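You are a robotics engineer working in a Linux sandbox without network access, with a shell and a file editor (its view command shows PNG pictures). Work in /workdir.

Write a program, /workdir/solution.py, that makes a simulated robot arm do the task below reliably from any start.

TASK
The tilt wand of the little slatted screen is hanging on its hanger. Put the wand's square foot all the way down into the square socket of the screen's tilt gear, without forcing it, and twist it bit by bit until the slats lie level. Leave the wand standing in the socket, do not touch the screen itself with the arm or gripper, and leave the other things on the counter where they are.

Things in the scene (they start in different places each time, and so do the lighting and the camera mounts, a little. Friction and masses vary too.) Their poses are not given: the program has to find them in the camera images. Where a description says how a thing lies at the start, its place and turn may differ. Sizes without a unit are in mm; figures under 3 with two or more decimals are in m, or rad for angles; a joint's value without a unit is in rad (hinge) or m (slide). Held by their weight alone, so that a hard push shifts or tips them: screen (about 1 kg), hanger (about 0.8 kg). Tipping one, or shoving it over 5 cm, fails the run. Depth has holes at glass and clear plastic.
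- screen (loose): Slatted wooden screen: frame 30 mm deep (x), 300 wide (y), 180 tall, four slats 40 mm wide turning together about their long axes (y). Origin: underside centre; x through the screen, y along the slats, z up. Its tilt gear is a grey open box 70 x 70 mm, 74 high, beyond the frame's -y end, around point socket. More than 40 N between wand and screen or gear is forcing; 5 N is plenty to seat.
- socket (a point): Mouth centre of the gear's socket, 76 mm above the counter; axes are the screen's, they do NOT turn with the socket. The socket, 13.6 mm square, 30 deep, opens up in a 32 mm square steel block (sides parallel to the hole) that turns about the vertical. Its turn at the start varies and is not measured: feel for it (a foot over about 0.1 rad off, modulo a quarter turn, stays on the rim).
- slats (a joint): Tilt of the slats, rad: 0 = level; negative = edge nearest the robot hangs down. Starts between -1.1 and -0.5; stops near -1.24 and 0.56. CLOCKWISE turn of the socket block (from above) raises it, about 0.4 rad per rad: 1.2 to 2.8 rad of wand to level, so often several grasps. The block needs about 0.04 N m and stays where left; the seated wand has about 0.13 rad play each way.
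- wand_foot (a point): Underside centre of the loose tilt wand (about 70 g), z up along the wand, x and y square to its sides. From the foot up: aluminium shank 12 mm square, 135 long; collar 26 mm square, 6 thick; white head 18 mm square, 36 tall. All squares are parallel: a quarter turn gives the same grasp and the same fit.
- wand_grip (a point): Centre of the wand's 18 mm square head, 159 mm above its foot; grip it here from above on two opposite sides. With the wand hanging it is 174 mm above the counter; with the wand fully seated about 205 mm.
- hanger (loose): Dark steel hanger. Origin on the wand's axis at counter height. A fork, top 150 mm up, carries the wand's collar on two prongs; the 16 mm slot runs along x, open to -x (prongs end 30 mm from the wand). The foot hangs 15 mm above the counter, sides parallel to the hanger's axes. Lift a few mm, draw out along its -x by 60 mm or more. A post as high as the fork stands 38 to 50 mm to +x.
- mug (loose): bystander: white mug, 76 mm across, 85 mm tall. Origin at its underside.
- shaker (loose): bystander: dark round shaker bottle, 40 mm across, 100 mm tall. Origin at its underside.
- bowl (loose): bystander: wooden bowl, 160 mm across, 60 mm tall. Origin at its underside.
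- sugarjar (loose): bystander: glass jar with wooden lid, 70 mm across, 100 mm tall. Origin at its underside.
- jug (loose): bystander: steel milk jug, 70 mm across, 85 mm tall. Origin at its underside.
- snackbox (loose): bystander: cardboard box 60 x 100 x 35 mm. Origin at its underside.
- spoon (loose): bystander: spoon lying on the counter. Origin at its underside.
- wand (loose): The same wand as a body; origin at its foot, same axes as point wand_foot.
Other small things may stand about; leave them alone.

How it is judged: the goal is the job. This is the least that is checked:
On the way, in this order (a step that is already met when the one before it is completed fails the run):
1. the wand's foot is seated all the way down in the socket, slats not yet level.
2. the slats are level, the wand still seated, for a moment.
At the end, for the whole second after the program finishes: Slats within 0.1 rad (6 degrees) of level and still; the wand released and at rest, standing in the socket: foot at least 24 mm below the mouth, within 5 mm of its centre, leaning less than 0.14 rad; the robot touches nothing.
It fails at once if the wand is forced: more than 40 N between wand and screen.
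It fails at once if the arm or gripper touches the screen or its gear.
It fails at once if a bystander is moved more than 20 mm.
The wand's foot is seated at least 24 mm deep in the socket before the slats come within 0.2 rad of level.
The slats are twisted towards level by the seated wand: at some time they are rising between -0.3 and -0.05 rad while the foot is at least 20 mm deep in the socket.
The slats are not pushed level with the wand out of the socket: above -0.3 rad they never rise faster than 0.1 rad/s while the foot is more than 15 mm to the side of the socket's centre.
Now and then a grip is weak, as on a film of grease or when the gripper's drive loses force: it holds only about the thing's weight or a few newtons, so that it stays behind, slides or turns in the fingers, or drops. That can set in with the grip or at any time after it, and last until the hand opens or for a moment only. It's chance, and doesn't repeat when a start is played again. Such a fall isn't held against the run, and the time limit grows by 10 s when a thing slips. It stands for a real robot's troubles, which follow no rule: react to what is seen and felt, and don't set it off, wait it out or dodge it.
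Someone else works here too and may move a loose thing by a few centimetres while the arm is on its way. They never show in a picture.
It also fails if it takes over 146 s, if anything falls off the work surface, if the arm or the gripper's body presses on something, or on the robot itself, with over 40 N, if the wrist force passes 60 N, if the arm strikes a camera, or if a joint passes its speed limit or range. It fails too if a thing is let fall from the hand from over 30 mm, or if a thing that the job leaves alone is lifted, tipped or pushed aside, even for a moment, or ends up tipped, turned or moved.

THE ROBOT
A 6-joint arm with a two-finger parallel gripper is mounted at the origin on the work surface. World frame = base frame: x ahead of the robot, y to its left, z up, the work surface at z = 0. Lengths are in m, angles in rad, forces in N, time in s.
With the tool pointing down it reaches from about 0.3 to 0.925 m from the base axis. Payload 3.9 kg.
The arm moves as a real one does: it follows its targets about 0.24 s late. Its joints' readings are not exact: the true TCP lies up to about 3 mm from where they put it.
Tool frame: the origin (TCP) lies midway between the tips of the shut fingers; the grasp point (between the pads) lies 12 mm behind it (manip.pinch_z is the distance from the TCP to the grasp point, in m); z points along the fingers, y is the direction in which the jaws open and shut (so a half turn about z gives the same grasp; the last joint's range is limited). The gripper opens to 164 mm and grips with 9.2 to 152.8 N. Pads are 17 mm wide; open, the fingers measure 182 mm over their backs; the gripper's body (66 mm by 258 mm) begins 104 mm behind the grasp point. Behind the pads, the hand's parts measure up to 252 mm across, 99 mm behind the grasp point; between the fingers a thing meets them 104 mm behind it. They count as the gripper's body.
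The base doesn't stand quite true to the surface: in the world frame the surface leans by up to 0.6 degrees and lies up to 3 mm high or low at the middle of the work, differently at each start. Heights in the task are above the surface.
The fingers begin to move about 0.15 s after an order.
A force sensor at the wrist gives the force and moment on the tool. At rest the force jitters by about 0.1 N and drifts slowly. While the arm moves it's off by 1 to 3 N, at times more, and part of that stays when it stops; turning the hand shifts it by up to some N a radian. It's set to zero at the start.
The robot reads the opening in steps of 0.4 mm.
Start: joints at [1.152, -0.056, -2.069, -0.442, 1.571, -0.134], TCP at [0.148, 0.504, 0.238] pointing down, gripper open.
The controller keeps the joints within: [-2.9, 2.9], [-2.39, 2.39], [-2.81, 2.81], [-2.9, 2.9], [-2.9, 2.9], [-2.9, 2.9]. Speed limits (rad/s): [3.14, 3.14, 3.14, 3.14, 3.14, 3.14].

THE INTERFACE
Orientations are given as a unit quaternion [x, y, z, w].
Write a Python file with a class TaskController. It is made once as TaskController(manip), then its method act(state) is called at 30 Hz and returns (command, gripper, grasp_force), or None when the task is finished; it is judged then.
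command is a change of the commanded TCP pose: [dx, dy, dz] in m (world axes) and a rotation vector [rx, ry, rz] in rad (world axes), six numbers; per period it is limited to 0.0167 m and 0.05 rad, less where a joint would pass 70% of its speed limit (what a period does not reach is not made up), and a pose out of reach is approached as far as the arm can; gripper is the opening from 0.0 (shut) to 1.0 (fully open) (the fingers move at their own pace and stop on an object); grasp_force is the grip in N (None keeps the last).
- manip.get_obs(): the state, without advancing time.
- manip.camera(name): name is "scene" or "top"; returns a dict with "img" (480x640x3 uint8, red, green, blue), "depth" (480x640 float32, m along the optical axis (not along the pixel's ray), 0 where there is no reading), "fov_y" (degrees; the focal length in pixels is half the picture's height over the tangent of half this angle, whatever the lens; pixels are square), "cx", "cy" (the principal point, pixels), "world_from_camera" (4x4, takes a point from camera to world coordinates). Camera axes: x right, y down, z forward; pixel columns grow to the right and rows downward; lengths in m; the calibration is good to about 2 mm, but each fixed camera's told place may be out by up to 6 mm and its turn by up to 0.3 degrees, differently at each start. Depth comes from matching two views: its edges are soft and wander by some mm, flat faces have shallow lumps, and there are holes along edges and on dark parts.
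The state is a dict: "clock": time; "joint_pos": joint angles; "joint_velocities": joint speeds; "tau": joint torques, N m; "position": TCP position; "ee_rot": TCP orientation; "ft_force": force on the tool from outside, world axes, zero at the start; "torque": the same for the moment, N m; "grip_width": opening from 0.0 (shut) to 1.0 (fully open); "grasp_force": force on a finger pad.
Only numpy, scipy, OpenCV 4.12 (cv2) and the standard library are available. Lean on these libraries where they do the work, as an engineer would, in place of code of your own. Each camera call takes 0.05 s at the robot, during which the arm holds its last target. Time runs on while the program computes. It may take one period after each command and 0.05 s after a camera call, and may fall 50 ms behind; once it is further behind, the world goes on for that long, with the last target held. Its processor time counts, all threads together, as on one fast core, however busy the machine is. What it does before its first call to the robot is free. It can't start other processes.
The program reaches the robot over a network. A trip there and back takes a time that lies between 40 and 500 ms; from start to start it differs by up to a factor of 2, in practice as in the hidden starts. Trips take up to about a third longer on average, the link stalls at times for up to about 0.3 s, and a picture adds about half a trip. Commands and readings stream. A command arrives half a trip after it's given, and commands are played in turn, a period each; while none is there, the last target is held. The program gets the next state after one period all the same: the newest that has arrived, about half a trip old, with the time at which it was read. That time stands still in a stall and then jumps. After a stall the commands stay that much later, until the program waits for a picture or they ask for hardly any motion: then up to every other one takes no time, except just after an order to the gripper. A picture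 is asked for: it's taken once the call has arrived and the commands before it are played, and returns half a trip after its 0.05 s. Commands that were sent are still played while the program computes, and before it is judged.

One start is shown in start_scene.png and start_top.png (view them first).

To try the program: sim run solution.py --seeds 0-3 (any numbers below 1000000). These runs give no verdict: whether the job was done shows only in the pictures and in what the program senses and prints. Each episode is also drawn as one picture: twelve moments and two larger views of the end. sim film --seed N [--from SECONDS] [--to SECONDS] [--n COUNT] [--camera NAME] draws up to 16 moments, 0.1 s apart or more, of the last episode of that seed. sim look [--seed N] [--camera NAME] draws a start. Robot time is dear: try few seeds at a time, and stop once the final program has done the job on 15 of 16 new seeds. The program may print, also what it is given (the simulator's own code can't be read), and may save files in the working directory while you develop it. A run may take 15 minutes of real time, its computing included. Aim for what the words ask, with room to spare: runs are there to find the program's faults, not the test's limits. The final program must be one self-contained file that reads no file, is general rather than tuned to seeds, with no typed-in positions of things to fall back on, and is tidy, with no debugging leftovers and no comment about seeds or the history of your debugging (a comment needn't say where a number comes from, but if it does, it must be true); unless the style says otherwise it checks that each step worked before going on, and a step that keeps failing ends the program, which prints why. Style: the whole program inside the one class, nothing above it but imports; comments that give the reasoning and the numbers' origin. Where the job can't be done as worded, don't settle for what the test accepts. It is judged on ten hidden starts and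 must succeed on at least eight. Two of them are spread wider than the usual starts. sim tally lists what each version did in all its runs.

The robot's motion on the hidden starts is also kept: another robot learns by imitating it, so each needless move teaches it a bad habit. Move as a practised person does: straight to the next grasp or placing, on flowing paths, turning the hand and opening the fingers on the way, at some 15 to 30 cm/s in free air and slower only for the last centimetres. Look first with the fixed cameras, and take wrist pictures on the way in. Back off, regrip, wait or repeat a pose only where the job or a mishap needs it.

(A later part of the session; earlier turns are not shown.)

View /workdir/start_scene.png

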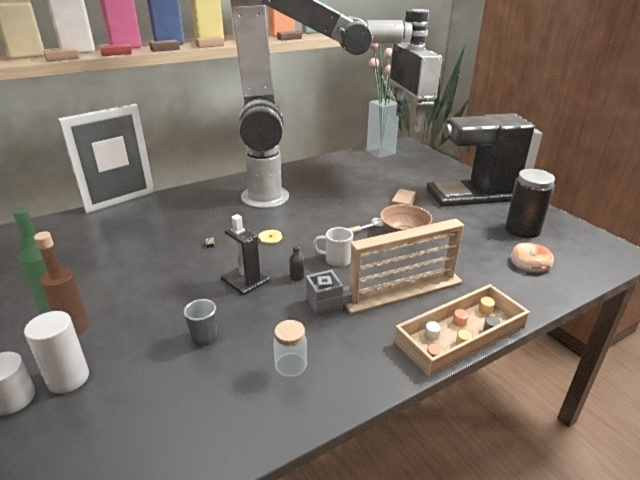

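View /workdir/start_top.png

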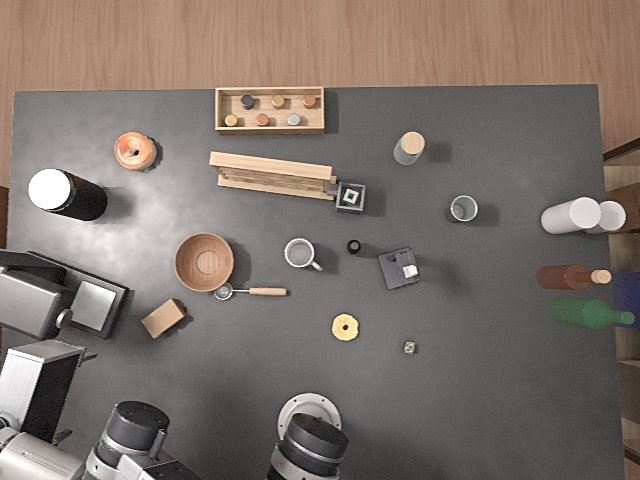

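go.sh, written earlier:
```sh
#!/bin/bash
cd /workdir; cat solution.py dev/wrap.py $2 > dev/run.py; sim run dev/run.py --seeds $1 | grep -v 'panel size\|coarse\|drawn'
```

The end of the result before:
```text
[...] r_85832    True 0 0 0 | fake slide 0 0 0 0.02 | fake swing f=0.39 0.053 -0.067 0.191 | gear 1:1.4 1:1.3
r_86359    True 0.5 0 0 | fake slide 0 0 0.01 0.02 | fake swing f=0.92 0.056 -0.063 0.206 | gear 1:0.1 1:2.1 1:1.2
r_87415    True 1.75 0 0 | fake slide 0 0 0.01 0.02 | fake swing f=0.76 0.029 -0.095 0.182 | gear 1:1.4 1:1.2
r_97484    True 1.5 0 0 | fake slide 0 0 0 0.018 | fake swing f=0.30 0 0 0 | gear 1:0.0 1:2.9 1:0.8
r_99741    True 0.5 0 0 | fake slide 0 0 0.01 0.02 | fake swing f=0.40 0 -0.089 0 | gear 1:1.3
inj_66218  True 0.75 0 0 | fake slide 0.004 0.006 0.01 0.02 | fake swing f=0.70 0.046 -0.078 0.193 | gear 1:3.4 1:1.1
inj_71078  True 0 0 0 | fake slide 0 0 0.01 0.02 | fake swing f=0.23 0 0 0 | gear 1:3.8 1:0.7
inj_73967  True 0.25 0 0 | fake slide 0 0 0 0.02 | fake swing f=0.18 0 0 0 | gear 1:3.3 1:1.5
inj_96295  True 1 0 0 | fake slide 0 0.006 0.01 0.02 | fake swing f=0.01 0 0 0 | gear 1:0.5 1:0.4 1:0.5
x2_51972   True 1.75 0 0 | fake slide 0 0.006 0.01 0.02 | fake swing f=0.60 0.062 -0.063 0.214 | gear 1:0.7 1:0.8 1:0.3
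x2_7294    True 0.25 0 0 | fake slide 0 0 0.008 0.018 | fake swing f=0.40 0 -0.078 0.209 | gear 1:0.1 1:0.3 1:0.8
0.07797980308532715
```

```bash
cd /workdir && wc solution.py && sed -n 1,420p solution.py
```

```bash
cd /workdir && sed -n '421,$p' solution.py; cat dev/go.sh dev/wrap.py dev/inj.py dev/ed.py dev/off.py dev/pl.py
```

```text
  867  6155 47225 solution.py
from types import SimpleNamespace

import cv2
import numpy as np
from scipy.interpolate import BSpline
from scipy.ndimage import gaussian_filter1d
from scipy.optimize import least_squares
from scipy.spatial.transform import Rotation
from scipy.special import ndtr


class TaskController:
    """Takes the wand off its hanger, seats it in the socket and twists the slats level.

    The socket leaves 0.8 mm a side and the cameras' told poses are out by ten times that.
    So the hand is measured in the same picture as its target, and touch does the rest.

    All positions are in the counter's frame: the world frame tipped so that z is normal to
    the counter. The hand's frame is the tool frame turned over, so that its z points up.
    The job is a generator that yields one command a period.
    """

    class Failed(Exception):
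        """A step that cannot be completed; the text says why."""

    DT = 1 / 30
    QUARTER = np.pi / 2
    UP = np.array([0., 0., 1.])
    FLIP = np.diag([1., -1., -1.])
    SQUARE = np.array([[1, 1, 0], [-1, 1, 0], [-1, -1, 0], [1, -1, 0]]) / 2

    # From the task's description.
    HANG, MOUTH, DEPTH = .015, .076, .030   # hanging foot and socket mouth above the counter; socket depth
    RATIO, PLAY = .4, .135                  # slat tilt per block turn; the wand's play in the socket
    STROKE = .164                           # full opening of the gripper
    LAST_JOINT = 2.8                        # its limit, less 0.1 rad

    # Measured on the things and on the robot, in pictures and by touch.
    SOCKET_AT = np.array([-.030, -.210, 0.])    # the socket's axis in the screen's frame
    SLATS = .0365 + .037 * np.arange(4)         # heights of the slats' axes
    PANEL_X, PANEL_WIDTH, PANEL_Z = .0308, .2394, (.135, .253)  # dark panel on the gripper's body
    LEVER = .44                                 # from the wrist sensor to the held wand's foot

    GRIP = .156      # grasp point above the foot: on the head, fingertips just clear of the collar
    SQUEEZE = 50.    # firm enough that dragging the foot does not swing the wand in the pads
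    WIDE = .13       # fingers this far apart miss the head even if it has been moved by 4 cm
    HOVER = .025     # the foot's height over the mouth for a look: it leaves the block in view
    TILTS = np.arange(-1.3, .01, .02)   # slat tilts tried against a picture

    def __init__(self, manip):
        cv2.setNumThreads(1)
        self.manip = manip
        self.jaws = 1.
        self.steps = self.job()

    def act(self, state):
        self.state = state
        try:
            return next(self.steps), self.jaws, self.SQUEEZE
        except self.Failed as why:
            print('Stopped:', why)
        except StopIteration:
            print('Done: the slats are level and the wand stands in the socket.')
        return None

    # ------------------------------------------------------------------------------ the job

    def job(self):
        self.survey()
        yield from self.fetch()
        view = yield from self.seat()
        yield from self.level(view)
        yield from self.open(.05)
        yield from self.glide([self.pos + .07 * self.UP], speed=.2)

    def survey(self):
        """Find the counter, the wand and the socket before the arm gets in the top camera's way."""
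        self.first = {name: self.picture(name) for name in ('top', 'scene')}
        self.lean = self.tilt_to(np.mean([self.set_on_counter(v) for v in self.first.values()], 0))
        top, scene = self.first.values()
        for _ in range(3):
            things = list(self.tall_things(top))
            self.hanger, plan = self.find_hanger(top, things), self.find_screen(top, things)
            self.gear = plan and self.find_gear(scene, plan.mouth, plan.yaw, .03)
            if self.hanger and self.gear:
                break
            top, scene = self.look('top'), self.look('scene')
        else:
            raise self.Failed('cannot see the ' + ('tilt gear' if self.hanger else 'wand on its hanger'))
        # Places are kept as the scene camera sees them, as only it can watch the hand at work.
        # The top camera sees the block face on, so it has most of the say on its turn.
        self.gear.turn = plan.turn + .25 * self.wrap(self.gear.turn - plan.turn, self.QUARTER)
        self.gear.yaw = (self.gear.yaw + plan.yaw) / 2
        self.wand_by_top = self.hanger[0] - plan.mouth + self.gear.mouth
        self.shift = np.zeros(3)    # a place as the scene camera sees it, less the same as the robot reads it
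        self.pos, R = self.hand()
        self.sent = self.lean @ R @ self.FLIP
        self.yaw, self.pitch = np.arctan2(R[1, 0], R[0, 0]), 0.

    def socket_yaw(self):
        """The hand's yaw for seating: square to the block, its panel showing to the scene camera,
        and if possible with room in the last joint for the whole twist."""
        x, y, _ = mouth = self.gear.mouth
        twist = self.to_square(1.3) + self.PLAY
        base = np.arctan2(y, x) - np.arcsin(.07 / np.hypot(x, y))   # the wrist is 70 mm off the arm's plane
        options = [a for a in self.gear.turn + np.arange(-4, 5) * self.QUARTER if self.facing(mouth, a) < .95]
        return min(options, key=lambda a: self.facing(mouth, a) + (base - a + twist > self.LAST_JOINT))

    def fetch(self):
        """Grip the head and carry the wand to above the socket."""
        foot, slot = self.hanger
        reach = (self.GRIP - self.manip.pinch_z) * self.UP
        # The less the hand turns between hanger and socket, the more the sighting errors cancel.
        yaw = min(slot + np.arange(-4, 5) * self.QUARTER,
                  key=lambda a: abs(a - self.socket_yaw()) + 9 * (self.facing(foot, a) > .9))
        mid = (self.pos + foot)[:2] / 2
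        way = [np.r_[mid * max(1, .45 / np.hypot(*mid)), .3]]   # well clear of the base and over the screen
        for _ in range(4):
            # Stop 15 mm short, more than the first look can be out, with the head between the fingers.
            self.jaws = self.WIDE / self.STROKE
            yield from self.glide(way + [foot + reach + z * self.UP for z in (.11, .015)], yaw)
            for _ in range(3):
                view = yield from self.rest_and_look()
                head = self.sight_hand(view) and self.find_head(view, foot + self.shift, slot)
                if head:
                    break
            else:
                raise self.Failed('the wand is not to be seen on its hanger')
            drift, turned = head[0] - self.wand_by_top, self.wrap(head[1] - slot, self.QUARTER)
            moved = np.linalg.norm(drift) > .008
            if moved or abs(turned) > .18:      # otherwise the top camera's yaw is the better one
                slot, yaw = slot + turned, yaw + turned
            # Two more estimates of the shift at the socket: this one, and by way of the top camera.
            self.shifts = [self.shift] if moved else [self.shift, self.shift - drift]
            foot = head[0] - self.shift
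            yield from self.glide([self.pos + foot + reach - self.hand()[0]], yaw, speed=.1)
            if (yield from self.close()):
                tcp, R = self.hand()
                self.held = R.T @ (foot - tcp) * [1, 0, 1]      # the foot in the hand; the jaws centre it in y
                if (yield from self.until(self.carry(foot, slot), lambda: self.gap() < .014)):
                    return
            print('The wand did not stay in the hand; trying again.')
            yield from self.open(self.WIDE)
            way = [np.r_[self.pos[:2], max(self.pos[2], .27)]]
        raise self.Failed('the wand does not stay in the hand')

    def carry(self, foot, slot):
        """Up, out of the slot and across. The foot passes 4 cm over the tallest bystander,
        or over the fork if the way to the socket leads back past it."""
        yaw = self.socket_yaw()
        above = self.gear.mouth - self.shift + self.HOVER * self.UP - self.axes(yaw) @ self.held
        out = (self.pos - .075 * self.rz(slot)[:, 0])[:2]
        fork = foot + np.mgrid[-.03:.051:.01, -.02:.021:.02, 0:1].reshape(3, -1).T @ self.rz(slot).T
        for height in (.14, .185):
            z = height - self.held[2]
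            way = [self.pos + .05 * self.UP, np.r_[out, z - .03], np.r_[.7 * out + .3 * above[:2], z + .005],
                   np.r_[above[:2], z], above]
            beyond_slot = self.curve(way)[80:, None, :2]
            if np.linalg.norm(beyond_slot - fork[:, :2], axis=2).min() > .028:
                break
        yield from self.glide(way, yaw, speed=.25, turning=(.25, .95))

    def seat(self):
        """Put the foot on the socket's bottom; returns the picture that confirms it."""
        for attempt in range(5):
            view = yield from self.rest_and_look()
            if self.gap() < .014:
                raise self.Failed('the wand has fallen from the hand')
            if self.facing(self.pos, self.yaw) < 1.1:
                self.sight_hand(view)
            if not self.track_gear(view):
                continue
            self.slack = self.pos - self.hand()[0]      # what the servos leave between order and reading
            aside, slipped = yield from self.check_hold(view)
            # Each estimate of the shift is good to about 1.2 mm and their mean to about 0.8 mm.
            # After a slip or a miss only what is seen now counts.
            shift = np.mean([self.shift + aside] + ([] if slipped or attempt else self.shifts), 0)
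            rim = self.gear.mouth - np.r_[shift[:2], self.shift[2]]
            # A block's turn that was seen wrong keeps the foot on the rim, so later tries vary it.
            yaw = self.yaw + self.wrap(self.gear.turn + (0, 0, .07, -.07, 0)[attempt] - self.yaw, self.QUARTER)
            aim = rim + self.slack - self.axes(yaw) @ self.held
            doubt = .005 if slipped else .002           # how far off the foot's height may be
            self.tare()
            yield from self.glide([np.r_[aim[:2], max(self.pos[2], aim[2] + self.HOVER)],
                                   aim + (doubt + .01) * self.UP, aim + doubt * self.UP], yaw, speed=.08)
            top, inside = rim[2], True
            if (yield from self.feel_down(top - doubt)):
                top = self.foot()[2]
                inside = yield from self.corner_in(.0035 + .001 * attempt, attempt)
            # A weak grip lets the wand ride up 5 mm, to its collar, while the foot is still on the
            # rim: go fast only when deeper than that.
            bottom = top - self.DEPTH
            if (inside and not (yield from self.feel_down(top - doubt - .0045, .0036))
                    and (yield from self.feel_down(bottom - doubt - .005, quick_to=bottom + doubt))
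                    and self.foot()[2] < bottom + doubt + .002):
                # The floor beside the block is as deep as the socket, so touch alone is no proof.
                view = yield from self.rest_and_look(settle=False)
                if self.track_gear(view) and self.in_socket():
                    return view
            # Next time the hand stands a quarter turn on, so that a swing of the wand that pointed
            # at the camera shows.
            print('The foot missed the socket; trying again.')
            yaw = self.socket_yaw() + (0 if attempt % 2 else self.QUARTER)
            hover = self.gear.mouth - self.shift + self.HOVER * self.UP - self.axes(yaw) @ self.held
            lifted = np.r_[self.pos[:2], hover[2]]
            yield from self.glide([lifted], speed=.1)
            yield from self.glide([hover], yaw, speed=.1)
        raise self.Failed('the foot does not go into the socket')

    def in_socket(self):
        return np.hypot(*(self.foot() + self.shift - self.gear.mouth)[:2]) < .012

    def feel_down(self, lowest, creep=.0022, quick_to=np.inf):
        """Lower the foot until it touches (True) or reaches `lowest` (False).

        Order and reading are up to 0.85 s apart and the arm yields 1 mm to 8.5 N, so a touch at
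        the usual creep peaks near 15 N. Above `quick_to` nothing is expected and it goes faster."""
        speed = creep
        while self.foot()[2] > lowest:
            if self.load()[2] > 2.5:
                yield self.command(np.r_[self.pos[:2], self.hand()[0][2]])
                return True
            free = max((self.pos + self.axes() @ self.held)[2] - quick_to, 0)
            speed = np.clip(min(speed + .06 * self.DT, np.sqrt(.1 * free)), creep, .025)
            yield self.command(self.pos + self.give_way() - speed * self.DT * self.UP)
        return False

    def corner_in(self, stroke, which):
        """The foot is on the rim. Tip the wand so that one corner dips into the hole, and drag it
        towards the hole's corner: the walls guide it until it drops. Then stand it upright."""
        start, top = self.pos + self.axes() @ self.held, self.foot()[2]
        away = self.gear.yaw - self.QUARTER     # the first try leans the hand away from the screen
        corner = self.rz(away + self.wrap(self.yaw + np.pi / 4 - away, self.QUARTER) + which * self.QUARTER)[:, 0]
        tip = .1 * corner                       # dips the corner by over 0.5 mm, yet the foot still fits
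        back = np.r_[(start - stroke * corner)[:2], top - .001]     # presses with about 6 N
        for s in self.ease(1.1):
            yield self.steer(start + s * (back - start) + .0025 * np.sin(np.pi * s) * self.UP, s * tip)
        # The foot trails by about 2 mm; the wait at the end lets the readings catch up.
        drag = np.arange(0, 2 * stroke + .002, .0035 * self.DT)
        for travel in np.r_[np.zeros(6), drag, np.full(30, drag[-1])]:
            aim = back + travel * corner
            yield self.steer(aim, tip)
            if travel > .002 and self.foot()[2] < top - .00045 and self.load()[2] < 2.5:
                break
        else:
            for s in self.ease(.6):
                yield self.steer(aim + .003 * s * self.UP, (1 - s) * tip)
            return False
        hole = self.foot() + self.slack + .0005 * corner
        for s in self.ease(1.):
            xy = (aim + (hole - aim) * min(3 * s, 1))[:2]
            yield self.steer(np.r_[xy, max(aim[2] - .004 * s, self.foot()[2] - .0025)], (1 - s) * tip)
        return True

    def to_square(self, least):
        """The smallest clockwise turn of at least `least` that stands the block square in its box."""
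        return (self.gear.turn - self.gear.yaw - least) % self.QUARTER + least

    def level(self, at_start):
        """Twist bit by bit, with a look after each bit.

        The slats' tilt is seen best when they are a third of a radian past edge-on to the camera;
        at level they overlap. So it is measured there, to about 0.04 rad. The gear is built so that
        the block stands square in its box at level, which refines a measurement that agrees with it."""
        seen = [(0, self.slat_misfit(at_start))]
        eye = self.slat_strips(at_start)[2]
        best_seen = (np.arctan2(eye[2] - self.SLATS.mean(), eye[0]) - .33) / self.RATIO
        turned, left = 0, self.to_square(1.1)   # the least the task allows, so as not to overshoot
        for bits in range(10):
            if bits and left + self.PLAY > self.room():
                yield from self.regrip(self.QUARTER * np.ceil((left + self.PLAY - self.room()) / self.QUARTER))
            bit = left - best_seen if left > best_seen + .2 else left
            bit, view = yield from self.twist(min(bit, self.room() - self.PLAY))
            turned, left = turned + bit, left - bit
            if self.track_gear(view) and not self.in_socket():
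                raise self.Failed('the wand has left the socket')
            misfit = self.slat_misfit(view)
            if abs(left) < .03:
                # If this was the square before the right one, the camera looks straight through.
                edge_on = misfit[(self.TILTS > -.9) & (self.TILTS < -.35)].min() < misfit[self.TILTS > -.25].min()
                if not (edge_on and self.openness(view, at_start) > .72):
                    return
                seen, left = [(turned, misfit)], self.QUARTER
            elif abs(left - best_seen) < .2:
                # One picture cannot tell the two sides of edge-on apart; with the earlier ones it can.
                seen.append((turned, misfit))
                cost = sum(np.interp(self.TILTS - self.RATIO * (turned - t), self.TILTS, m, left=9) for t, m in seen)
                left = -self.TILTS[cost.argmin()] / self.RATIO
                square = self.to_square(left - self.QUARTER / 2)
                print(f'Slats seen at {-self.RATIO * left:.2f} rad; by the block {-self.RATIO * square:.2f} rad.')
                if abs(square - left) < .45:
                    left = square
        raise self.Failed('the slats do not come level')

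    def twist(self, angle):
        """Turn the block clockwise and look; returns the turn that was made, and the picture."""
        start = self.yaw
        turn = -angle - np.sign(angle) * self.PLAY - self.wrap(self.yaw - self.gear.turn, self.QUARTER)
        yield from self.until(self.swivel(turn, .8, True), lambda: not self.holding())
        view = yield from self.rest_and_look(settle=False)
        if not self.holding():
            # A square head can only turn in the pads by prising them apart: the gap tells how far.
            print('The head turned in the fingers; gripping it afresh.')
            lag = np.pi / 4 - np.arccos(np.clip(self.gap() / .018 / np.sqrt(2), np.sqrt(.5), 1))
            yield from self.regrip(np.sign(angle) * lag)
        made = angle * (1 - np.clip((self.yaw - start - turn) / angle, 0, 1))
        self.gear.turn -= made
        return made, view

    def room(self):
        """How far the last joint can still turn the hand clockwise, once it has caught up."""
        R = self.hand()[1]
        behind = self.wrap(np.arctan2(R[1, 0], R[0, 0]) - self.yaw, 2 * np.pi)
        return self.LAST_JOINT - self.state['joint_pos'][5] - behind

    def regrip(self, back):
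        """Let the wand stand, turn the hand back around it and grip it again."""
        for _ in range(3):
            yield from self.open(.056)
            yield from self.swivel(back, 1.3, False)
            yield from self.pause(.25)
            if (yield from self.close()):
                return
            back = .4   # the pads met the head's corners
        raise self.Failed('cannot grip the standing wand again')

    # ------------------------------------------------------------------- sensing on the robot

    def hand(self):
        """The TCP and the hand's axes as the robot reads them."""
        R = Rotation.from_quat(self.state['ee_rot']).as_matrix() @ self.FLIP
        return self.lean.T @ self.state['position'], self.lean.T @ R

    def foot(self):
        tcp, R = self.hand()
        return tcp + R @ self.held

    def gap(self):
        return self.state['grip_width'] * self.STROKE

    def holding(self):
        """The pads lie flat on the 18 mm head."""
        return .0165 < self.gap() < .0192

    def tare(self):
        self.zero = self.state['ft_force'], self.state['torque']

    def load(self):
        """Force on the foot. Sideways it is taken from the moment, which is far less noisy."""
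        m = self.state['torque'] - self.zero[1]
        return np.array([-m[1] / self.LEVER, m[0] / self.LEVER, (self.state['ft_force'] - self.zero[0])[2]])

    def give_way(self):
        """One period's yielding to a sideways force, slow enough to be stable with the delay."""
        return np.clip(self.load() * [.0004, .0004, 0], -.003, .003) * self.DT

    # --------------------------------------------------------------------------------- moving

    def axes(self, yaw=None):
        """The hand's ordered axes; the pitch makes up for a wand that has swung in the pads."""
        return self.rz(self.yaw if yaw is None else yaw) @ self.ry(self.pitch)

    def command(self, pos, yaw=None, tip=np.eye(3)):
        """The change that takes the ordered pose to this one."""
        if yaw is not None:
            self.yaw = yaw
        R = self.lean @ tip @ self.axes() @ self.FLIP
        change = np.r_[self.lean @ (pos - self.pos), Rotation.from_matrix(R @ self.sent.T).as_rotvec()]
        self.pos, self.sent = np.array(pos), R
        return change

    def steer(self, foot, lean):
        """Order the foot's place, with the wand leaning along the vector `lean`."""
        tip = self.tilt_to(lean)
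        return self.command(foot - tip @ self.axes() @ self.held, tip=tip)

    def ease(self, seconds):
        return np.sin(np.linspace(0, self.QUARTER, round(seconds / self.DT) + 1)[1:]) ** 2

    def pause(self, seconds):
        for _ in range(round(seconds / self.DT)):
            yield np.zeros(6)

    def curve(self, way):
        """A path from here to the last of `way` that rounds the points between."""
        way = np.vstack([self.pos, way])
        degree = min(len(way) - 1, 2)
        knots = np.r_[[0] * degree, np.linspace(0, 1, len(way) - degree + 1), [1] * degree]
        return BSpline(knots, way, degree)(np.linspace(0, 1, 200))

    def glide(self, way, yaw=None, speed=.28, turning=(0, 1)):
        """Follow the curve, turning over the share `turning` of it. The limits are 0.6 m/s2 along
        the path, 1 m/s2 in bends and 1.2 rad/s, all inside what a command may ask."""
        path = self.curve(way)
        ds = np.linalg.norm(np.diff(path, axis=0), axis=1) + 1e-7
        arc = np.r_[0, np.cumsum(ds)]
        s = np.clip((arc / arc[-1] - turning[0]) / (turning[1] - turning[0]), 0, 1)
        yaws = self.yaw + s * s * (3 - 2 * s) * (0 if yaw is None else yaw - self.yaw)
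        bend = np.linalg.norm(np.gradient(np.diff(path, axis=0) / ds[:, None], axis=0), axis=1) / ds
        v = np.minimum(np.minimum(speed, (bend + 1e-6) ** -.5), 1.2 * ds / (abs(np.diff(yaws)) + 1e-9))
        mid = arc[1:] - ds / 2
        v = np.sqrt((np.r_[0, v, 0] ** 2 + 2 * .6 * abs(mid[:, None] - np.r_[0, mid, arc[-1]])).min(1))
        time = np.r_[0, np.cumsum(ds / v)]
        done = np.interp(np.arange(-.13, time[-1] + .16, self.DT), time, arc)
        for d in np.r_[gaussian_filter1d(done, 2, mode='nearest', truncate=2)[1:-1], arc[-1]]:
            yield self.command(np.array([np.interp(d, arc, axis) for axis in path.T]), np.interp(d, arc, yaws))

    def swivel(self, angle, speed, yielding):
        """Turn the hand about the wand's axis."""
        count = int((abs(angle) / speed + .4) / self.DT)
        t = (np.arange(count) + .5) * self.DT
        pace = np.sin(self.QUARTER * np.clip(np.minimum(t, t[::-1]) / .4, 0, 1)) ** 2
        for step in pace / pace.sum() * angle:
            swing = (self.axes() - self.axes(self.yaw + step)) @ self.held
            yield self.command(self.pos + swing + yielding * self.give_way(), self.yaw + step)

    def until(self, motion, stop):
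        """Run a motion to its end (True), or brake as soon as `stop` says so (False)."""
        for step in motion:
            yield step
```

```text
            if stop():
                for share in np.linspace(1, 0, 8)[1:-1]:
                    yield self.command(self.pos + share * self.lean.T @ step[:3], self.yaw + share * step[5])
                return False
        return True

    def close(self):
        """Shut the fingers; True once they hold the head flat, with the ordered force."""
        self.jaws = 0.
        steady, last = 0, self.gap()
        for _ in range(round(3 / self.DT)):
            yield from self.pause(self.DT)
            steady = steady + 1 if self.gap() < .03 and abs(self.gap() - last) < .0005 else 0
            last = self.gap()
            if steady >= 2 and self.state['grasp_force'] > .5 * self.SQUEEZE:
                return self.holding()
        return False

    def open(self, gap):
        self.jaws = gap / self.STROKE
        for _ in range(round(3 / self.DT)):
            if self.gap() > .035:   # clear of the head's corners
                return
            yield from self.pause(self.DT)
        raise self.Failed('the fingers do not open')

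    def rest_and_look(self, settle=True):
        """A scene picture. With `settle` the hand is at rest in it, so that the reading that
        follows the picture holds for the picture too."""
        yield from self.pause(.3)
        for _ in range(round(1.5 / self.DT) * settle):
            if np.linalg.norm(self.hand()[0] - self.pos) < .003:
                break
            yield from self.pause(self.DT)
        return self.look('scene')

    # ------------------------------------------------------------------------------- geometry

    @staticmethod
    def rz(a):
        c, s = np.cos(a), np.sin(a)
        return np.array([[c, -s, 0], [s, c, 0], [0, 0, 1.]])

    @staticmethod
    def ry(a):
        c, s = np.cos(a), np.sin(a)
        return np.array([[c, 0, s], [0, 1., 0], [-s, 0, c]])

    @staticmethod
    def wrap(a, period):
        return (a + period / 2) % period - period / 2

    def tilt_to(self, normal):
        """The small rotation that leans the vertical towards `normal`."""
        return Rotation.from_rotvec(np.cross(self.UP, normal)).as_matrix()

    def facing(self, pos, yaw):
        """The angle between the hand's x axis, which its panel faces along, and the scene camera."""
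        dx, dy, _ = self.first['scene'].t - pos
        return abs(yaw - np.arctan2(dy, dx))

    # -------------------------------------------------------------------------------- cameras

    def picture(self, name):
        raw = self.manip.camera(name)
        self.state = self.manip.get_obs()
        T = raw['world_from_camera']
        rgb = cv2.GaussianBlur(raw['img'].astype(np.float32), (0, 0), .6)   # softens jagged, sharpened edges
        return SimpleNamespace(R=T[:3, :3], t=T[:3, 3], f=240 / np.tan(np.radians(raw['fov_y']) / 2),
                               c=np.array([raw['cx'], raw['cy']]), depth=raw['depth'], rgb=rgb,
                               grey=cv2.cvtColor(rgb, cv2.COLOR_RGB2GRAY))

    def look(self, name):
        """A picture with the camera's pose in the counter's frame."""
        view = self.picture(name)
        view.R, view.t = self.first[name].R, self.first[name].t
        return view

    def set_on_counter(self, view):
        """Move the camera's pose so that the counter it sees is z = 0; returns the counter's normal.
        The heights in the task then fix a thing's range far better than its own depth does."""
        sparse = np.zeros(view.depth.shape, bool)
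        sparse[::3, ::3] = True
        P, _ = self.points(view, sparse)
        P = P[(abs(P[:, 2]) < .03) & (P[:, 0] > .15) & (np.hypot(P[:, 0], P[:, 1]) < .9)]
        A = np.c_[P[:, :2], np.ones(len(P))]
        plane = np.array([0, 0, np.median(P[:, 2])])
        for band in (.012, .008, .005, .004, .004):     # down to twice the depth's lumps
            on = abs(A @ plane - P[:, 2]) < band
            plane = np.linalg.lstsq(A[on], P[on, 2], rcond=None)[0]
        normal = np.r_[-plane[:2], 1]
        lean = self.tilt_to(normal)
        view.R, view.t = lean.T @ view.R, lean.T @ (view.t - plane[2] * self.UP)
        return normal

    @staticmethod
    def project(view, P):
        Q = (P - view.t) @ view.R
        return Q[..., :2] / Q[..., 2:] * view.f + view.c

    @staticmethod
    def rays(view, px):
        return (px - view.c) / view.f @ view.R[:, :2].T + view.R[:, 2]

    def at_height(self, view, px, z):
        ray = self.rays(view, px)
        return view.t + ray * (z - view.t[2]) / ray[2]

    def points(self, view, where):
        r, c = np.nonzero(where & (view.depth > 0))
        return view.t + self.rays(view, np.c_[c, r]) * view.depth[r, c, None], (r, c)

    def sample(self, view, image, P):
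        uv = self.project(view, P).astype(np.float32)
        return cv2.remap(image, uv[..., 0], uv[..., 1], cv2.INTER_LINEAR)

    def region(self, view, P, pad=0):
        """The pixels within `pad` of the points' outline."""
        mask = np.zeros(view.depth.shape, np.uint8)
        cv2.fillConvexPoly(mask, cv2.convexHull(np.round(self.project(view, P)).astype(np.int32)), 1)
        return cv2.dilate(mask, np.ones((2 * pad + 1,) * 2, np.uint8)) > 0

    def prism(self, origin, R, side, z0, z1):
        """The corners of an upright box, the lower four first."""
        return origin + np.vstack([self.SQUARE * np.r_[side * np.ones(2), 0] + z * self.UP for z in (z0, z1)]) @ R.T

    # Things are only 5 to 30 pixels wide and the light varies. So a pose is found by drawing the
    # thing's faces with soft edges, letting each take the shade that suits the picture best, and
    # moving the drawing until the least is left over.

    @staticmethod
    def cover(px, corners):
        """How much of each pixel a quadrilateral covers, under the camera's blur."""
        edge = corners[[1, 2, 3, 0]] - corners
        n = edge[:, ::-1] * [-1, 1] / (np.hypot(*edge.T)[:, None] + 1e-9)
        n *= np.sign(((corners.mean(0) - corners) * n).sum())
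        return ndtr((px @ n.T - (corners * n).sum(1)) / .8).prod(1)

    def faces(self, view, px, box):
        """The cover of a box's top and then of each side that shows."""
        uv = self.project(view, box)
        out = [self.cover(px, uv[4:])]
        for i, j in ((0, 1), (1, 2), (2, 3), (3, 0)):
            mid = (box[i] + box[j]) / 2
            if (mid - box[:4].mean(0)) @ (view.t - mid) > 0:
                out.append(self.cover(px, uv[[i, j, j + 4, i + 4]]))
        return out

    @staticmethod
    def stack(*parts):
        """The faces of parts listed from front to back, each hidden by those before it."""
        clear, layers = 1, []
        for part in parts:
            layers += [face * clear for face in part]
            clear = clear * (1 - np.minimum(sum(part), 1))
        return layers

    @staticmethod
    def misfit(layers, seen):
        B = np.column_stack(layers)
        return (B @ np.linalg.solve(B.T @ B + 1e-3 * np.eye(B.shape[1]), B.T @ seen) - seen).ravel()

    @staticmethod
    def refine(residual, start, scale):
        return least_squares(residual, start, x_scale=scale, xtol=1e-3, ftol=1e-3, max_nfev=15)

    def backdrop(self, px):
        """Eight sectors about the pixels' middle, to stand for whatever lies behind a thing."""
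        u, v = ((px - px.mean(0)) / px.std(0)).T
        return [np.maximum(1 - abs(self.wrap(np.arctan2(v, u) * 4 / np.pi - k, 8)), 0) for k in range(8)]

    # ------------------------------------------------------------------------- finding things

    def tall_things(self, view):
        """What stands as high as the fork or the screen, seen from above."""
        P, at = self.points(view, view.depth < view.t[2] - .05)
        cloud = np.zeros(view.depth.shape + (3,))
        cloud[at] = P
        tall = ((cloud[..., 2] > .125) & (cloud[..., 2] < .23)).astype(np.uint8)
        count, label, stats, _ = cv2.connectedComponentsWithStats(
            cv2.morphologyEx(tall, cv2.MORPH_CLOSE, np.ones((3, 3))))
        for k in range(1, count):
            if 100 < stats[k, cv2.CC_STAT_AREA] < 5000:
                r, c = np.nonzero(label == k)
                height = np.median(cloud[r, c, 2])
                top = cloud[r, c][abs(cloud[r, c, 2] - height) < .012, :2]
                if len(top) > 50:
                    spread, axes = np.linalg.eigh(np.cov(top.T))
                    width, length = np.sqrt(12 * abs(spread))   # of the rectangle with that spread
                    yield SimpleNamespace(centre=np.r_[top.mean(0), 0], height=height, width=width, length=length,
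                                          along=axes[:, 1], px=np.c_[c, r], grey=view.grey[r, c])

    def find_hanger(self, view, things):
        """The hanging foot and the hanger's yaw: a dark fork with a white head towards its open end."""
        found = []
        for t in things:
            dark, light = np.percentile(t.grey, [40, 95])
            if abs(t.height - .15) < .012 and .045 < t.length < .12 and t.width < .07 and light > 1.3 * dark:
                white = t.px[t.grey > (dark + light) / 2].mean(0)
                foot = self.at_height(view, white, self.HANG + .155) - .155 * self.UP
                dx, dy, _ = t.centre - foot
                foot, yaw, error = self.fit_head(view, foot, np.arctan2(dy, dx))
                dx, dy, _ = t.centre - foot
                to_post = np.arctan2(dy, dx)
                found.append((error, foot, to_post + self.wrap(yaw - to_post, self.QUARTER)))
        error, foot, yaw = min(found, key=lambda f: f[0], default=(1, None, None))
        return (foot, yaw) if error < .45 else None

    def find_screen(self, view, things):
        """The gear at the -y end of the screen's top rail."""
        for t in things:
            if abs(t.height - .178) < .012 and abs(t.length - .3) < .04 and t.width < .05:
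                y = t.along * np.sign(t.along[1])
                yaw = np.arctan2(-y[0], y[1])
                gear = self.find_gear(view, t.centre + self.rz(yaw) @ self.SOCKET_AT + self.MOUTH * self.UP, yaw, .025)
                if gear:
                    return gear
        return None

    def find_gear(self, view, guess, yaw, reach, hidden=None):
        """The socket's mouth, the screen's yaw and the block's turn, within `reach` of a guess."""
        # Coarse: a bright rim and block around a dark well, at the right depth, in a 2 mm plan view.
        grid = np.arange(-reach - .04, reach + .0401, .002)
        plan = np.stack(np.meshgrid(grid, grid, [0.], indexing='ij'), -1)[:, :, 0]
        ring = np.maximum(*np.meshgrid(*[abs(np.arange(-40, 41, 2))] * 2))
        drawn = cv2.GaussianBlur(((ring > 28) & (ring < 36) | (ring < 14)).astype(np.float32), (0, 0), 1)
        use = ((ring > 20) & (ring < 36) | (ring > 6) & (ring < 14)).astype(np.float32)
        found = []
        for a in yaw + np.array([0, -.15, .15, -.3, .3]):
            P = guess + plan @ self.rz(a).T
            score = cv2.matchTemplate(self.sample(view, view.grey, P), drawn, cv2.TM_CCOEFF_NORMED, mask=use)
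            solid = abs(self.sample(view, view.depth, P) - (P - view.t) @ view.R[:, 2]) < .035
            score = np.nan_to_num(score, posinf=0) * cv2.blur(solid.astype(np.float32), (31, 31))[20:-20, 20:-20]
            i, j = np.unravel_index(score.argmax(), score.shape)
            found.append((score[i, j], P[i + 20, j + 20], a))
        match, centre, yaw = max(found, key=lambda f: f[0])
        if match < .36:     # other places on the counter score up to about 0.3
            return None
        inside = self.region(view, centre + self.SQUARE * .078 @ self.rz(yaw).T)
        r, c = np.nonzero(inside if hidden is None else inside & ~hidden)
        px, seen = np.c_[c, r].astype(float), view.grey[r, c]
        u, v = (px - px.mean(0)).T / 20

        def residual(p):
            squares = (.071, -.002, p[2]), (.057, -.002, p[2]), (.033, 0, p[3]), (.0136, 0, p[3])
            box, well, block, hole = (
                self.cover(px, self.project(view, centre + [p[0], p[1], z] + self.SQUARE * side @ self.rz(a).T))
                for side, z, a in squares)
            out, moat = 1 - box, well - block
            return self.misfit([out, out * u, out * v, box, moat, moat * u, moat * v, block, hole], seen)

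        turn = min(np.arange(0, self.QUARTER, .2), key=lambda a: np.std(residual([0, 0, yaw, a])))
        x, y, yaw, turn = self.refine(residual, [0, 0, yaw, turn], [.001, .001, .03, .05]).x
        return SimpleNamespace(mouth=centre + [x, y, 0], yaw=yaw, turn=turn)

    def track_gear(self, view):
        """Find the gear again, behind the held wand, in case the screen has been moved."""
        wand = self.prism(self.foot() + self.shift, self.rz(self.yaw), .013, 0, .14)
        wand[:, 2] = np.maximum(wand[:, 2], self.MOUTH)
        gear = self.find_gear(view, self.gear.mouth, self.gear.yaw, .06, self.region(view, wand, 2))
        if gear:
            if np.linalg.norm(gear.mouth - self.gear.mouth) > .006:
                print('The screen has been moved.')
                self.gear.turn += gear.yaw - self.gear.yaw
                self.gear.yaw = gear.yaw
            self.gear.mouth = gear.mouth
        return bool(gear)

    def head_faces(self, view, px, foot, R):
        return (self.faces(view, px, self.prism(foot, R, .018, .141, .177)),
                self.faces(view, px, self.prism(foot, R, .026, .135, .141)))

    def fit_head(self, view, foot, yaw):
        """Refine a hanging wand's foot and yaw; the error is the share of the contrast left over."""
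        R = self.rz(yaw)
        outline = np.vstack([self.prism(foot, R, .026, .135, .135), self.prism(foot, R, .018, .177, .177)])
        r, c = np.nonzero(self.region(view, outline, 2))
        px, seen = np.c_[c, r].astype(float), view.rgb[r, c]
        behind = self.backdrop(px)

        def residual(p):
            head, collar = self.head_faces(view, px, foot + [p[0], p[1], 0], self.rz(p[2]))
            return self.misfit(self.stack(head, [collar[0], sum(collar[1:])], behind), seen)

        yaw = min(yaw + np.array([0, -.25, .25]), key=lambda a: np.std(residual([0, 0, a])))
        fit = self.refine(residual, [0, 0, yaw], [.001, .001, .05])
        return foot + [*fit.x[:2], 0], fit.x[2], np.std(fit.fun) / np.std(seen)

    def find_head(self, view, foot, yaw):
        """The hanging wand in the scene camera: first the fork by its depth, then the white head on it."""
        for reach in (.09, .05):
            P, _ = self.points(view, self.region(view, self.prism(foot, np.eye(3), 2 * reach, .12, .15)))
            P = P[(abs(P[:, 2] - .15) < .009) & (np.hypot(*(P - foot)[:, :2].T) < reach)]
            if len(P) < 60:
                return None
            fork = np.median(P, 0)
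            foot = np.r_[fork[:2], self.HANG]
        foot = foot - .02 * self.rz(yaw)[:, 0]      # the part of the fork that shows lies towards the post
        middle = self.project(view, foot + .156 * self.UP)
        u, v = np.round(middle).astype(int)
        px = np.mgrid[v - 18:v + 19, u - 12:u + 13][::-1].reshape(2, -1).T
        head, collar = self.head_faces(view, px, foot, self.rz(yaw))
        layers = np.array(self.stack([head[0], sum(head[1:])], [collar[0], sum(collar[1:])]), np.float32)
        drawn = (np.float32([1, .6, 1, .6]) @ layers).reshape(37, 25)       # tops catch more light than sides
        use = cv2.dilate((drawn > .3).astype(np.float32), np.ones((7, 7)))
        white = view.rgb[v - 28:v + 29, u - 22:u + 23].min(2)
        _, match, _, (du, dv) = cv2.minMaxLoc(cv2.matchTemplate(white, drawn, cv2.TM_CCOEFF_NORMED, mask=use))
        foot = self.at_height(view, middle + [du - 10, dv - 10], self.HANG + .156) - .156 * self.UP
        foot, yaw, error = self.fit_head(view, foot, yaw)
        return (foot, yaw) if match > .55 and error < .6 else None

    def sight_hand(self, view):
        """Update the shift from the dark panel on the gripper's body: its range from the depth,
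        its place across the view from its four edges against the bright frame."""
        tcp, R = self.hand()
        z0, z1 = self.PANEL_Z
        inner = [[self.PANEL_X, y, z] for y in (-.095, .095) for z in (z0 + .025, z1 - .025)]
        P, _ = self.points(view, self.region(view, tcp + self.shift + inner @ R.T))
        x = np.sort((P - tcp) @ R[:, 0])
        x = x[abs(x - self.PANEL_X) < .03]
        if len(x) < 100:
            return False
        x = x[len(x) // 5:-len(x) // 5].mean()
        step = .0005
        ys, zs = np.arange(-.15, .15, step), np.arange(z0 - .03, z1 + .03, step)
        grid = np.stack(np.meshgrid([x + .0017], ys, zs, indexing='ij'), -1)[0]     # the frame stands proud
        face = self.sample(view, view.grey, tcp + grid @ R.T)
        offset = [x - self.PANEL_X]
        for profile, along, size in ((face[:, 100:-100].mean(1), ys, self.PANEL_WIDTH),
                                     (face[100:-100].mean(0), zs, z1 - z0)):
            slope = gaussian_filter1d(np.gradient(np.log(profile + 20)), 2)
            span = round(size / step)
            first = np.argmax(np.minimum(-slope[:-span], slope[span:]))
            edges = []
            for k, sign in ((first, -1), (first + span, 1)):
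                near = slice(max(k - 6, 0), k + 7)
                weight = np.maximum(sign * slope[near] - .5 * (sign * slope[near]).max(), 0)
                if weight.sum() == 0:
                    return False
                edges.append(np.average(along[near], weights=weight))
            if abs(edges[1] - edges[0] - size) > .005:
                return False
            offset.append(np.mean(edges) - along.mean())
        self.shift = R @ offset
        return True

    def check_hold(self, view):
        """See how the wand sits in the fingers; allow for a slide, and stand it upright after a swing.
        Returns how far the shank is seen beside its expected place, and whether it has slipped."""
        tcp, R = self.hand()
        aside, swing = self.sight_shank(view, self.foot() + self.shift, R)
        pivot = np.array([self.held[0], 0, .015])   # middle of the pads' hold on the head
        self.held = pivot + self.ry(swing) @ (self.held - pivot)
        wand = self.ry(swing - self.pitch)
        slide = self.sight_collar(view, tcp + self.shift + aside, R, R @ wand)
        self.held = self.held - slide * wand[:, 2]
        if swing or slide:
            print(f'The wand has swung {swing:.2f} rad and slid {1000 * slide:.0f} mm in the fingers.')
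            pos, pitch = self.pos, self.pitch
            for s in self.ease(.5 + 1.5 * abs(swing)):
                self.pitch = pitch - s * swing
                yield self.command(pos + s * slide * self.UP)
        return aside, bool(swing or slide)

    def sight_shank(self, view, foot, R):
        """Follow the shank's three long edges: its offset across the view, and its swing about
        the pads' normal if a slanted line fits clearly better than an upright one."""
        wand = R @ self.ry(-self.pitch)
        toward = (view.t - foot) * [1, 1, 0]
        toward /= np.linalg.norm(toward)
        across = np.cross(self.UP, toward)
        corners = self.SQUARE * .012 @ wand.T
        edges = (corners @ across).min(), corners[np.argmax(corners @ toward)] @ across, (corners @ across).max()
        step, half = .00025, 56
        s = np.arange(-200 - half, 201 + half) * step
        heights = np.arange(.014, .12, .01)
        h = (heights[:, None] + np.linspace(-.004, .004, 5)).ravel()
        strips = self.sample(view, view.rgb, foot + h[:, None, None] * wand[:, 2] + s[:, None] * across)
        strips = strips.reshape(len(heights), 5, -1, 3).mean(1)
        window = np.arange(-half, half + 1) * step
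        steps = np.linalg.qr(np.column_stack([np.ones(len(window))] + [ndtr((window - e) / .0018) for e in edges]))[0]
        seen = np.lib.stride_tricks.sliding_window_view(strips, len(window), axis=1)
        total = seen.var(3).sum(2)
        explained = ((seen @ steps[:, 1:]) ** 2).sum((2, 3)) / len(window)
        match = np.log((total + 30) / (total - explained + 30))
        offsets, slants = np.arange(-16, 17) * step, np.arange(-60, 61) * .005
        score = np.mean([np.interp(offsets[:, None] + slants * (.16 - z), s[half:-half], m)
                         for z, m in zip(heights, match)], 0)
        upright = score[:, 60]
        i, j = np.unravel_index(score[8:-8].argmax(), (len(offsets) - 16, len(slants)))
        shows = -R[:, 0] @ across   # the foot's move across the view, per swing and length
        if abs(shows) > .25 and abs(slants[j]) > .017 and score[i + 8, j] > upright.max() + .25:
            return offsets[i + 8] * across, np.arctan(slants[j] / shows)
        return offsets[upright.argmax()] * across, 0.

    def sight_collar(self, view, tcp, R, wand):
        """How far head and collar have slid down between the fingers; 0 unless that is clear."""
        foot = tcp + R @ self.held
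        r, c = np.nonzero(self.region(view, self.prism(foot, wand, .026, .095, .177), 2))
        px, seen = np.c_[c, r].astype(float), view.rgb[r, c]
        behind = self.backdrop(px)
        side = np.sign((view.t - tcp) @ R[:, 1]) * .0125 * R[:, 1]
        near, far = (self.faces(view, px, self.prism(tcp + y, R, [.017, .007], 0, .07))[1:] for y in (side, -side))
        slides, errors = np.arange(-.004, .029, .002), []
        for slide in slides:
            o = foot - slide * wand[:, 2]
            head, collar = self.head_faces(view, px, o, wand)
            shank = self.faces(view, px, self.prism(o, wand, .012, .05, .135))[1:]
            errors.append(np.std(self.misfit(self.stack(near, head, far, collar, shank, behind), seen)))
        errors = np.array(errors)
        return slides[errors.argmin()] if errors.min() < .9 * errors[slides < .003].min() else 0.

    def slat_strips(self, view):
        """Ten upright profiles through the slats' plane, as brightness and (weighted more, since
        shadows leave it alone) the wood's warm colour; their heights; the camera in the screen's frame."""
        R = self.rz(self.gear.yaw)
        origin = self.gear.mouth - R @ self.SOCKET_AT - self.MOUTH * self.UP
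        ys, zs = np.linspace(-.112, .1, 60), np.arange(.035, .147, .001)
        rgb = self.sample(view, view.rgb, origin + ys[:, None, None] * R[:, 1] + zs[:, None] * self.UP)
        return rgb.reshape(10, 6, -1, 3).mean(1) @ [[.2, 1.5], [.2, 0], [.2, -1.5]], zs, (view.t - origin) @ R

    def slat_misfit(self, view):
        """For each of TILTS, how badly bands of that width fit. The bands may sit 5 mm high or low."""
        strips, zs, eye = self.slat_strips(view)
        seen = np.hstack(np.concatenate([strips[:, k:len(zs) - 14 + k] for k in range(2, 13)]))
        z = zs[7:-7]
        across, thick = np.array([[-1, -1, 1, 1], [-1, 1, -1, 1]]) * [[.02], [.0015]]
        cost = []
        for a in self.TILTS:
            x = across * np.cos(a) + thick * np.sin(a)
            h = self.SLATS[:, None] - across * np.sin(a) + thick * np.cos(a)
            h = eye[2] + (h - eye[2]) * eye[0] / (eye[0] - x)
            low, high = h.min(1), np.minimum(h.max(1), np.r_[h.min(1)[1:] - .0005, 1])
            above_low, above_high = (ndtr((z - e[:, None]) / .0035) for e in (low, high))
            wood, gaps = above_low - above_high, above_high[:-1] - above_low[1:]
            shading = (wood * (z - self.SLATS[:, None])).sum(0) / .02
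            error = self.misfit([*wood, *gaps, shading], seen).reshape(len(z), 11, 10, 2)
            cost.append(np.log((error ** 2).mean((0, 3)) + 3).mean(1).min())
        return np.array(cost)

    def openness(self, view, before):
        """1 if the lines between the slats show what they did in `before`, 0 if they show wood."""
        now, zs, _ = self.slat_strips(view)
        gaps = np.searchsorted(zs, (self.SLATS[1:] + self.SLATS[:-1]) / 2)
        wood = now[:, np.searchsorted(zs, self.SLATS[1:3])].mean(1, keepdims=True)
        behind = self.slat_strips(before)[0][:, gaps] - wood
        return ((now[:, gaps] - wood) * behind).sum() / (behind ** 2).sum()
#!/bin/bash
cd /workdir; cat solution.py dev/wrap.py $2 > dev/run.py; sim run dev/run.py --seeds $1 | grep -v 'panel size\|coarse\|drawn'

import pickle, time, os
Base=TaskController
class Rec:
    def __init__(s,m,o): s.m=m; s.o=o; s.pinch_z=m.pinch_z
    def get_obs(s): return s.m.get_obs()
    def camera(s,n):
        c=s.m.camera(n); s.o.pics.append(dict(name=n,raw=c,st=s.m.get_obs(),tag=s.o.tag(),vars={k:v for k,v in s.o.__dict__.items() if isinstance(v,(np.ndarray,float,int,tuple))})); return c
class Logged(Base):
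    def __init__(s,m):
        s.pics=[]; s.log=[]; s.notes=[]
        super().__init__(Rec(m,s))
    def tag(s):
        import sys
        f=sys._getframe(); n=[]
        while f: n.append(f.f_code.co_name); f=f.f_back
        return '/'.join(reversed(n[2:n.index('act')]))
    def note(s,*a):
        s.notes.append((s.state['clock'],)+a)
        def fmt(x):
            if isinstance(x,np.ndarray): return np.array2string(x,precision=4,suppress_small=True)
            if isinstance(x,(float,np.floating)): return '%.4g'%x
            if isinstance(x,(tuple,list)): return '('+' '.join(fmt(y) for y in x)+')'
            return str(x)
        if a[0] not in QUIET: print('%.1f'%s.state['clock'],*[fmt(x) for x in a])
    def act(s,st):
        try: r=super().act(st)
        except Exception:
            import traceback; print(traceback.format_exc()); r=None
        g=s.steps; n=[]
        while g is not None and hasattr(g,'gi_code'): n.append(g.gi_code.co_name); g=g.gi_yieldfrom
        if r is not None: s.log.append(('/'.join(n),s.pos.copy(),s.yaw,st,r))
        else:
            key='%d'%(abs(s.pics[0]['raw']['world_from_camera'][0,3])*1e6%1e5); print('key',key)
            pickle.dump(dict(log=s.log,pics=s.pics,notes=s.notes),open('/workdir/data/%s_%s.pkl'%(NAME,key),'wb'))
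        return r
QUIET=(); NAME='r'
TaskController=Logged
NAME='inj'
class TaskController(Logged):
    def seat(s):
        a=s.gear.turn*1000; e=.0025*np.array([np.cos(a),np.sin(a),0]); s.note('inject',e)
        s.shifts=[x+e*(len(s.shifts)+1)/len(s.shifts) for x in s.shifts]
        yield from super().seat()
import re
def setm(name,new,fn='/workdir/solution.py'):
    s=open(fn).read()
    m=re.search(r'(    @staticmethod\n)?    def %s\(.*?(?=\n\n    (def |@|# ---|[a-zA-Z_]+ = )|\Z)'%name,s,re.S)
    assert m,name
    s=s[:m.start()]+new.strip('\n')+s[m.end():]
    open(fn,'w').write(s.rstrip('\n')+'\n')
def rep(a,b,fn='/workdir/solution.py'):
    s=open(fn).read(); assert s.count(a)==1,(s.count(a),a); open(fn,'w').write(s.replace(a,b))
import sys,pickle,glob,numpy as np,cv2,time
sys.path.insert(0,'/workdir'); sys.path.insert(0,'/workdir/dev')
from solution import TaskController as TC
class Fake:
    pinch_z=.0115
    def __init__(s,pics): s.pics=pics; s.i=0
    def camera(s,n): s.cur=s.pics[s.i]; s.i+=1; assert s.cur['name']==n; return s.cur['raw']
    def get_obs(s): return s.cur['st']
def fmt(x):
    if isinstance(x,np.ndarray): return np.array2string(x,precision=4,suppress_small=True)
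    if isinstance(x,(float,np.floating)): return '%.4g'%x
    if isinstance(x,(tuple,list)): return '('+' '.join(fmt(y) for y in x)+')'
    return str(x)
def pr(*a): print(*[fmt(x) for x in a])
def open_run(fn,loud=False):
    d=pickle.load(open(fn,'rb')); c=TC(Fake(d['pics']))
    if loud: c.note=pr
    c.survey(); return c,d
def at(c,i): c.manip.i=i; return c.look(c.manip.pics[i]['name'])
def crop(raw,uv,w,h,s):
    im=cv2.copyMakeBorder(raw['img'][...,::-1],200,200,200,200,0); u=np.round(uv).astype(int)+200
    return cv2.resize(im[u[1]-h:u[1]+h,u[0]-w:u[0]+w],None,fx=s,fy=s,interpolation=cv2.INTER_CUBIC)
from off import *; from plot import plot
pan=[]
for fn in sys.argv[2:]:
    d=pickle.load(open(glob.glob('data/*%s.pkl'%fn)[0],'rb')); L=[l for l in d['log'] if any(k in l[0] for k in sys.argv[1].split(','))]
    t=[l[3]['clock'] for l in L]; lean=d['pics'][-1]['vars']['lean']; c=L[len(L)//3][1]
    M=np.array([l[3]['torque'] for l in L]); M-=M[0]; F=np.array([l[3]['ft_force'] for l in L]); F-=F[0]
    pan+=[(fn+' F',t,np.c_[-M[:,1]/.44,M[:,0]/.44,F[:,2],M[:,2]*50]),('pos,cmd',t,[np.clip(np.r_[lean.T@l[3]['position']-c,l[1]-c]*1e3,-7,7) for l in L])]
plot(pan,'pics/b.png')
```

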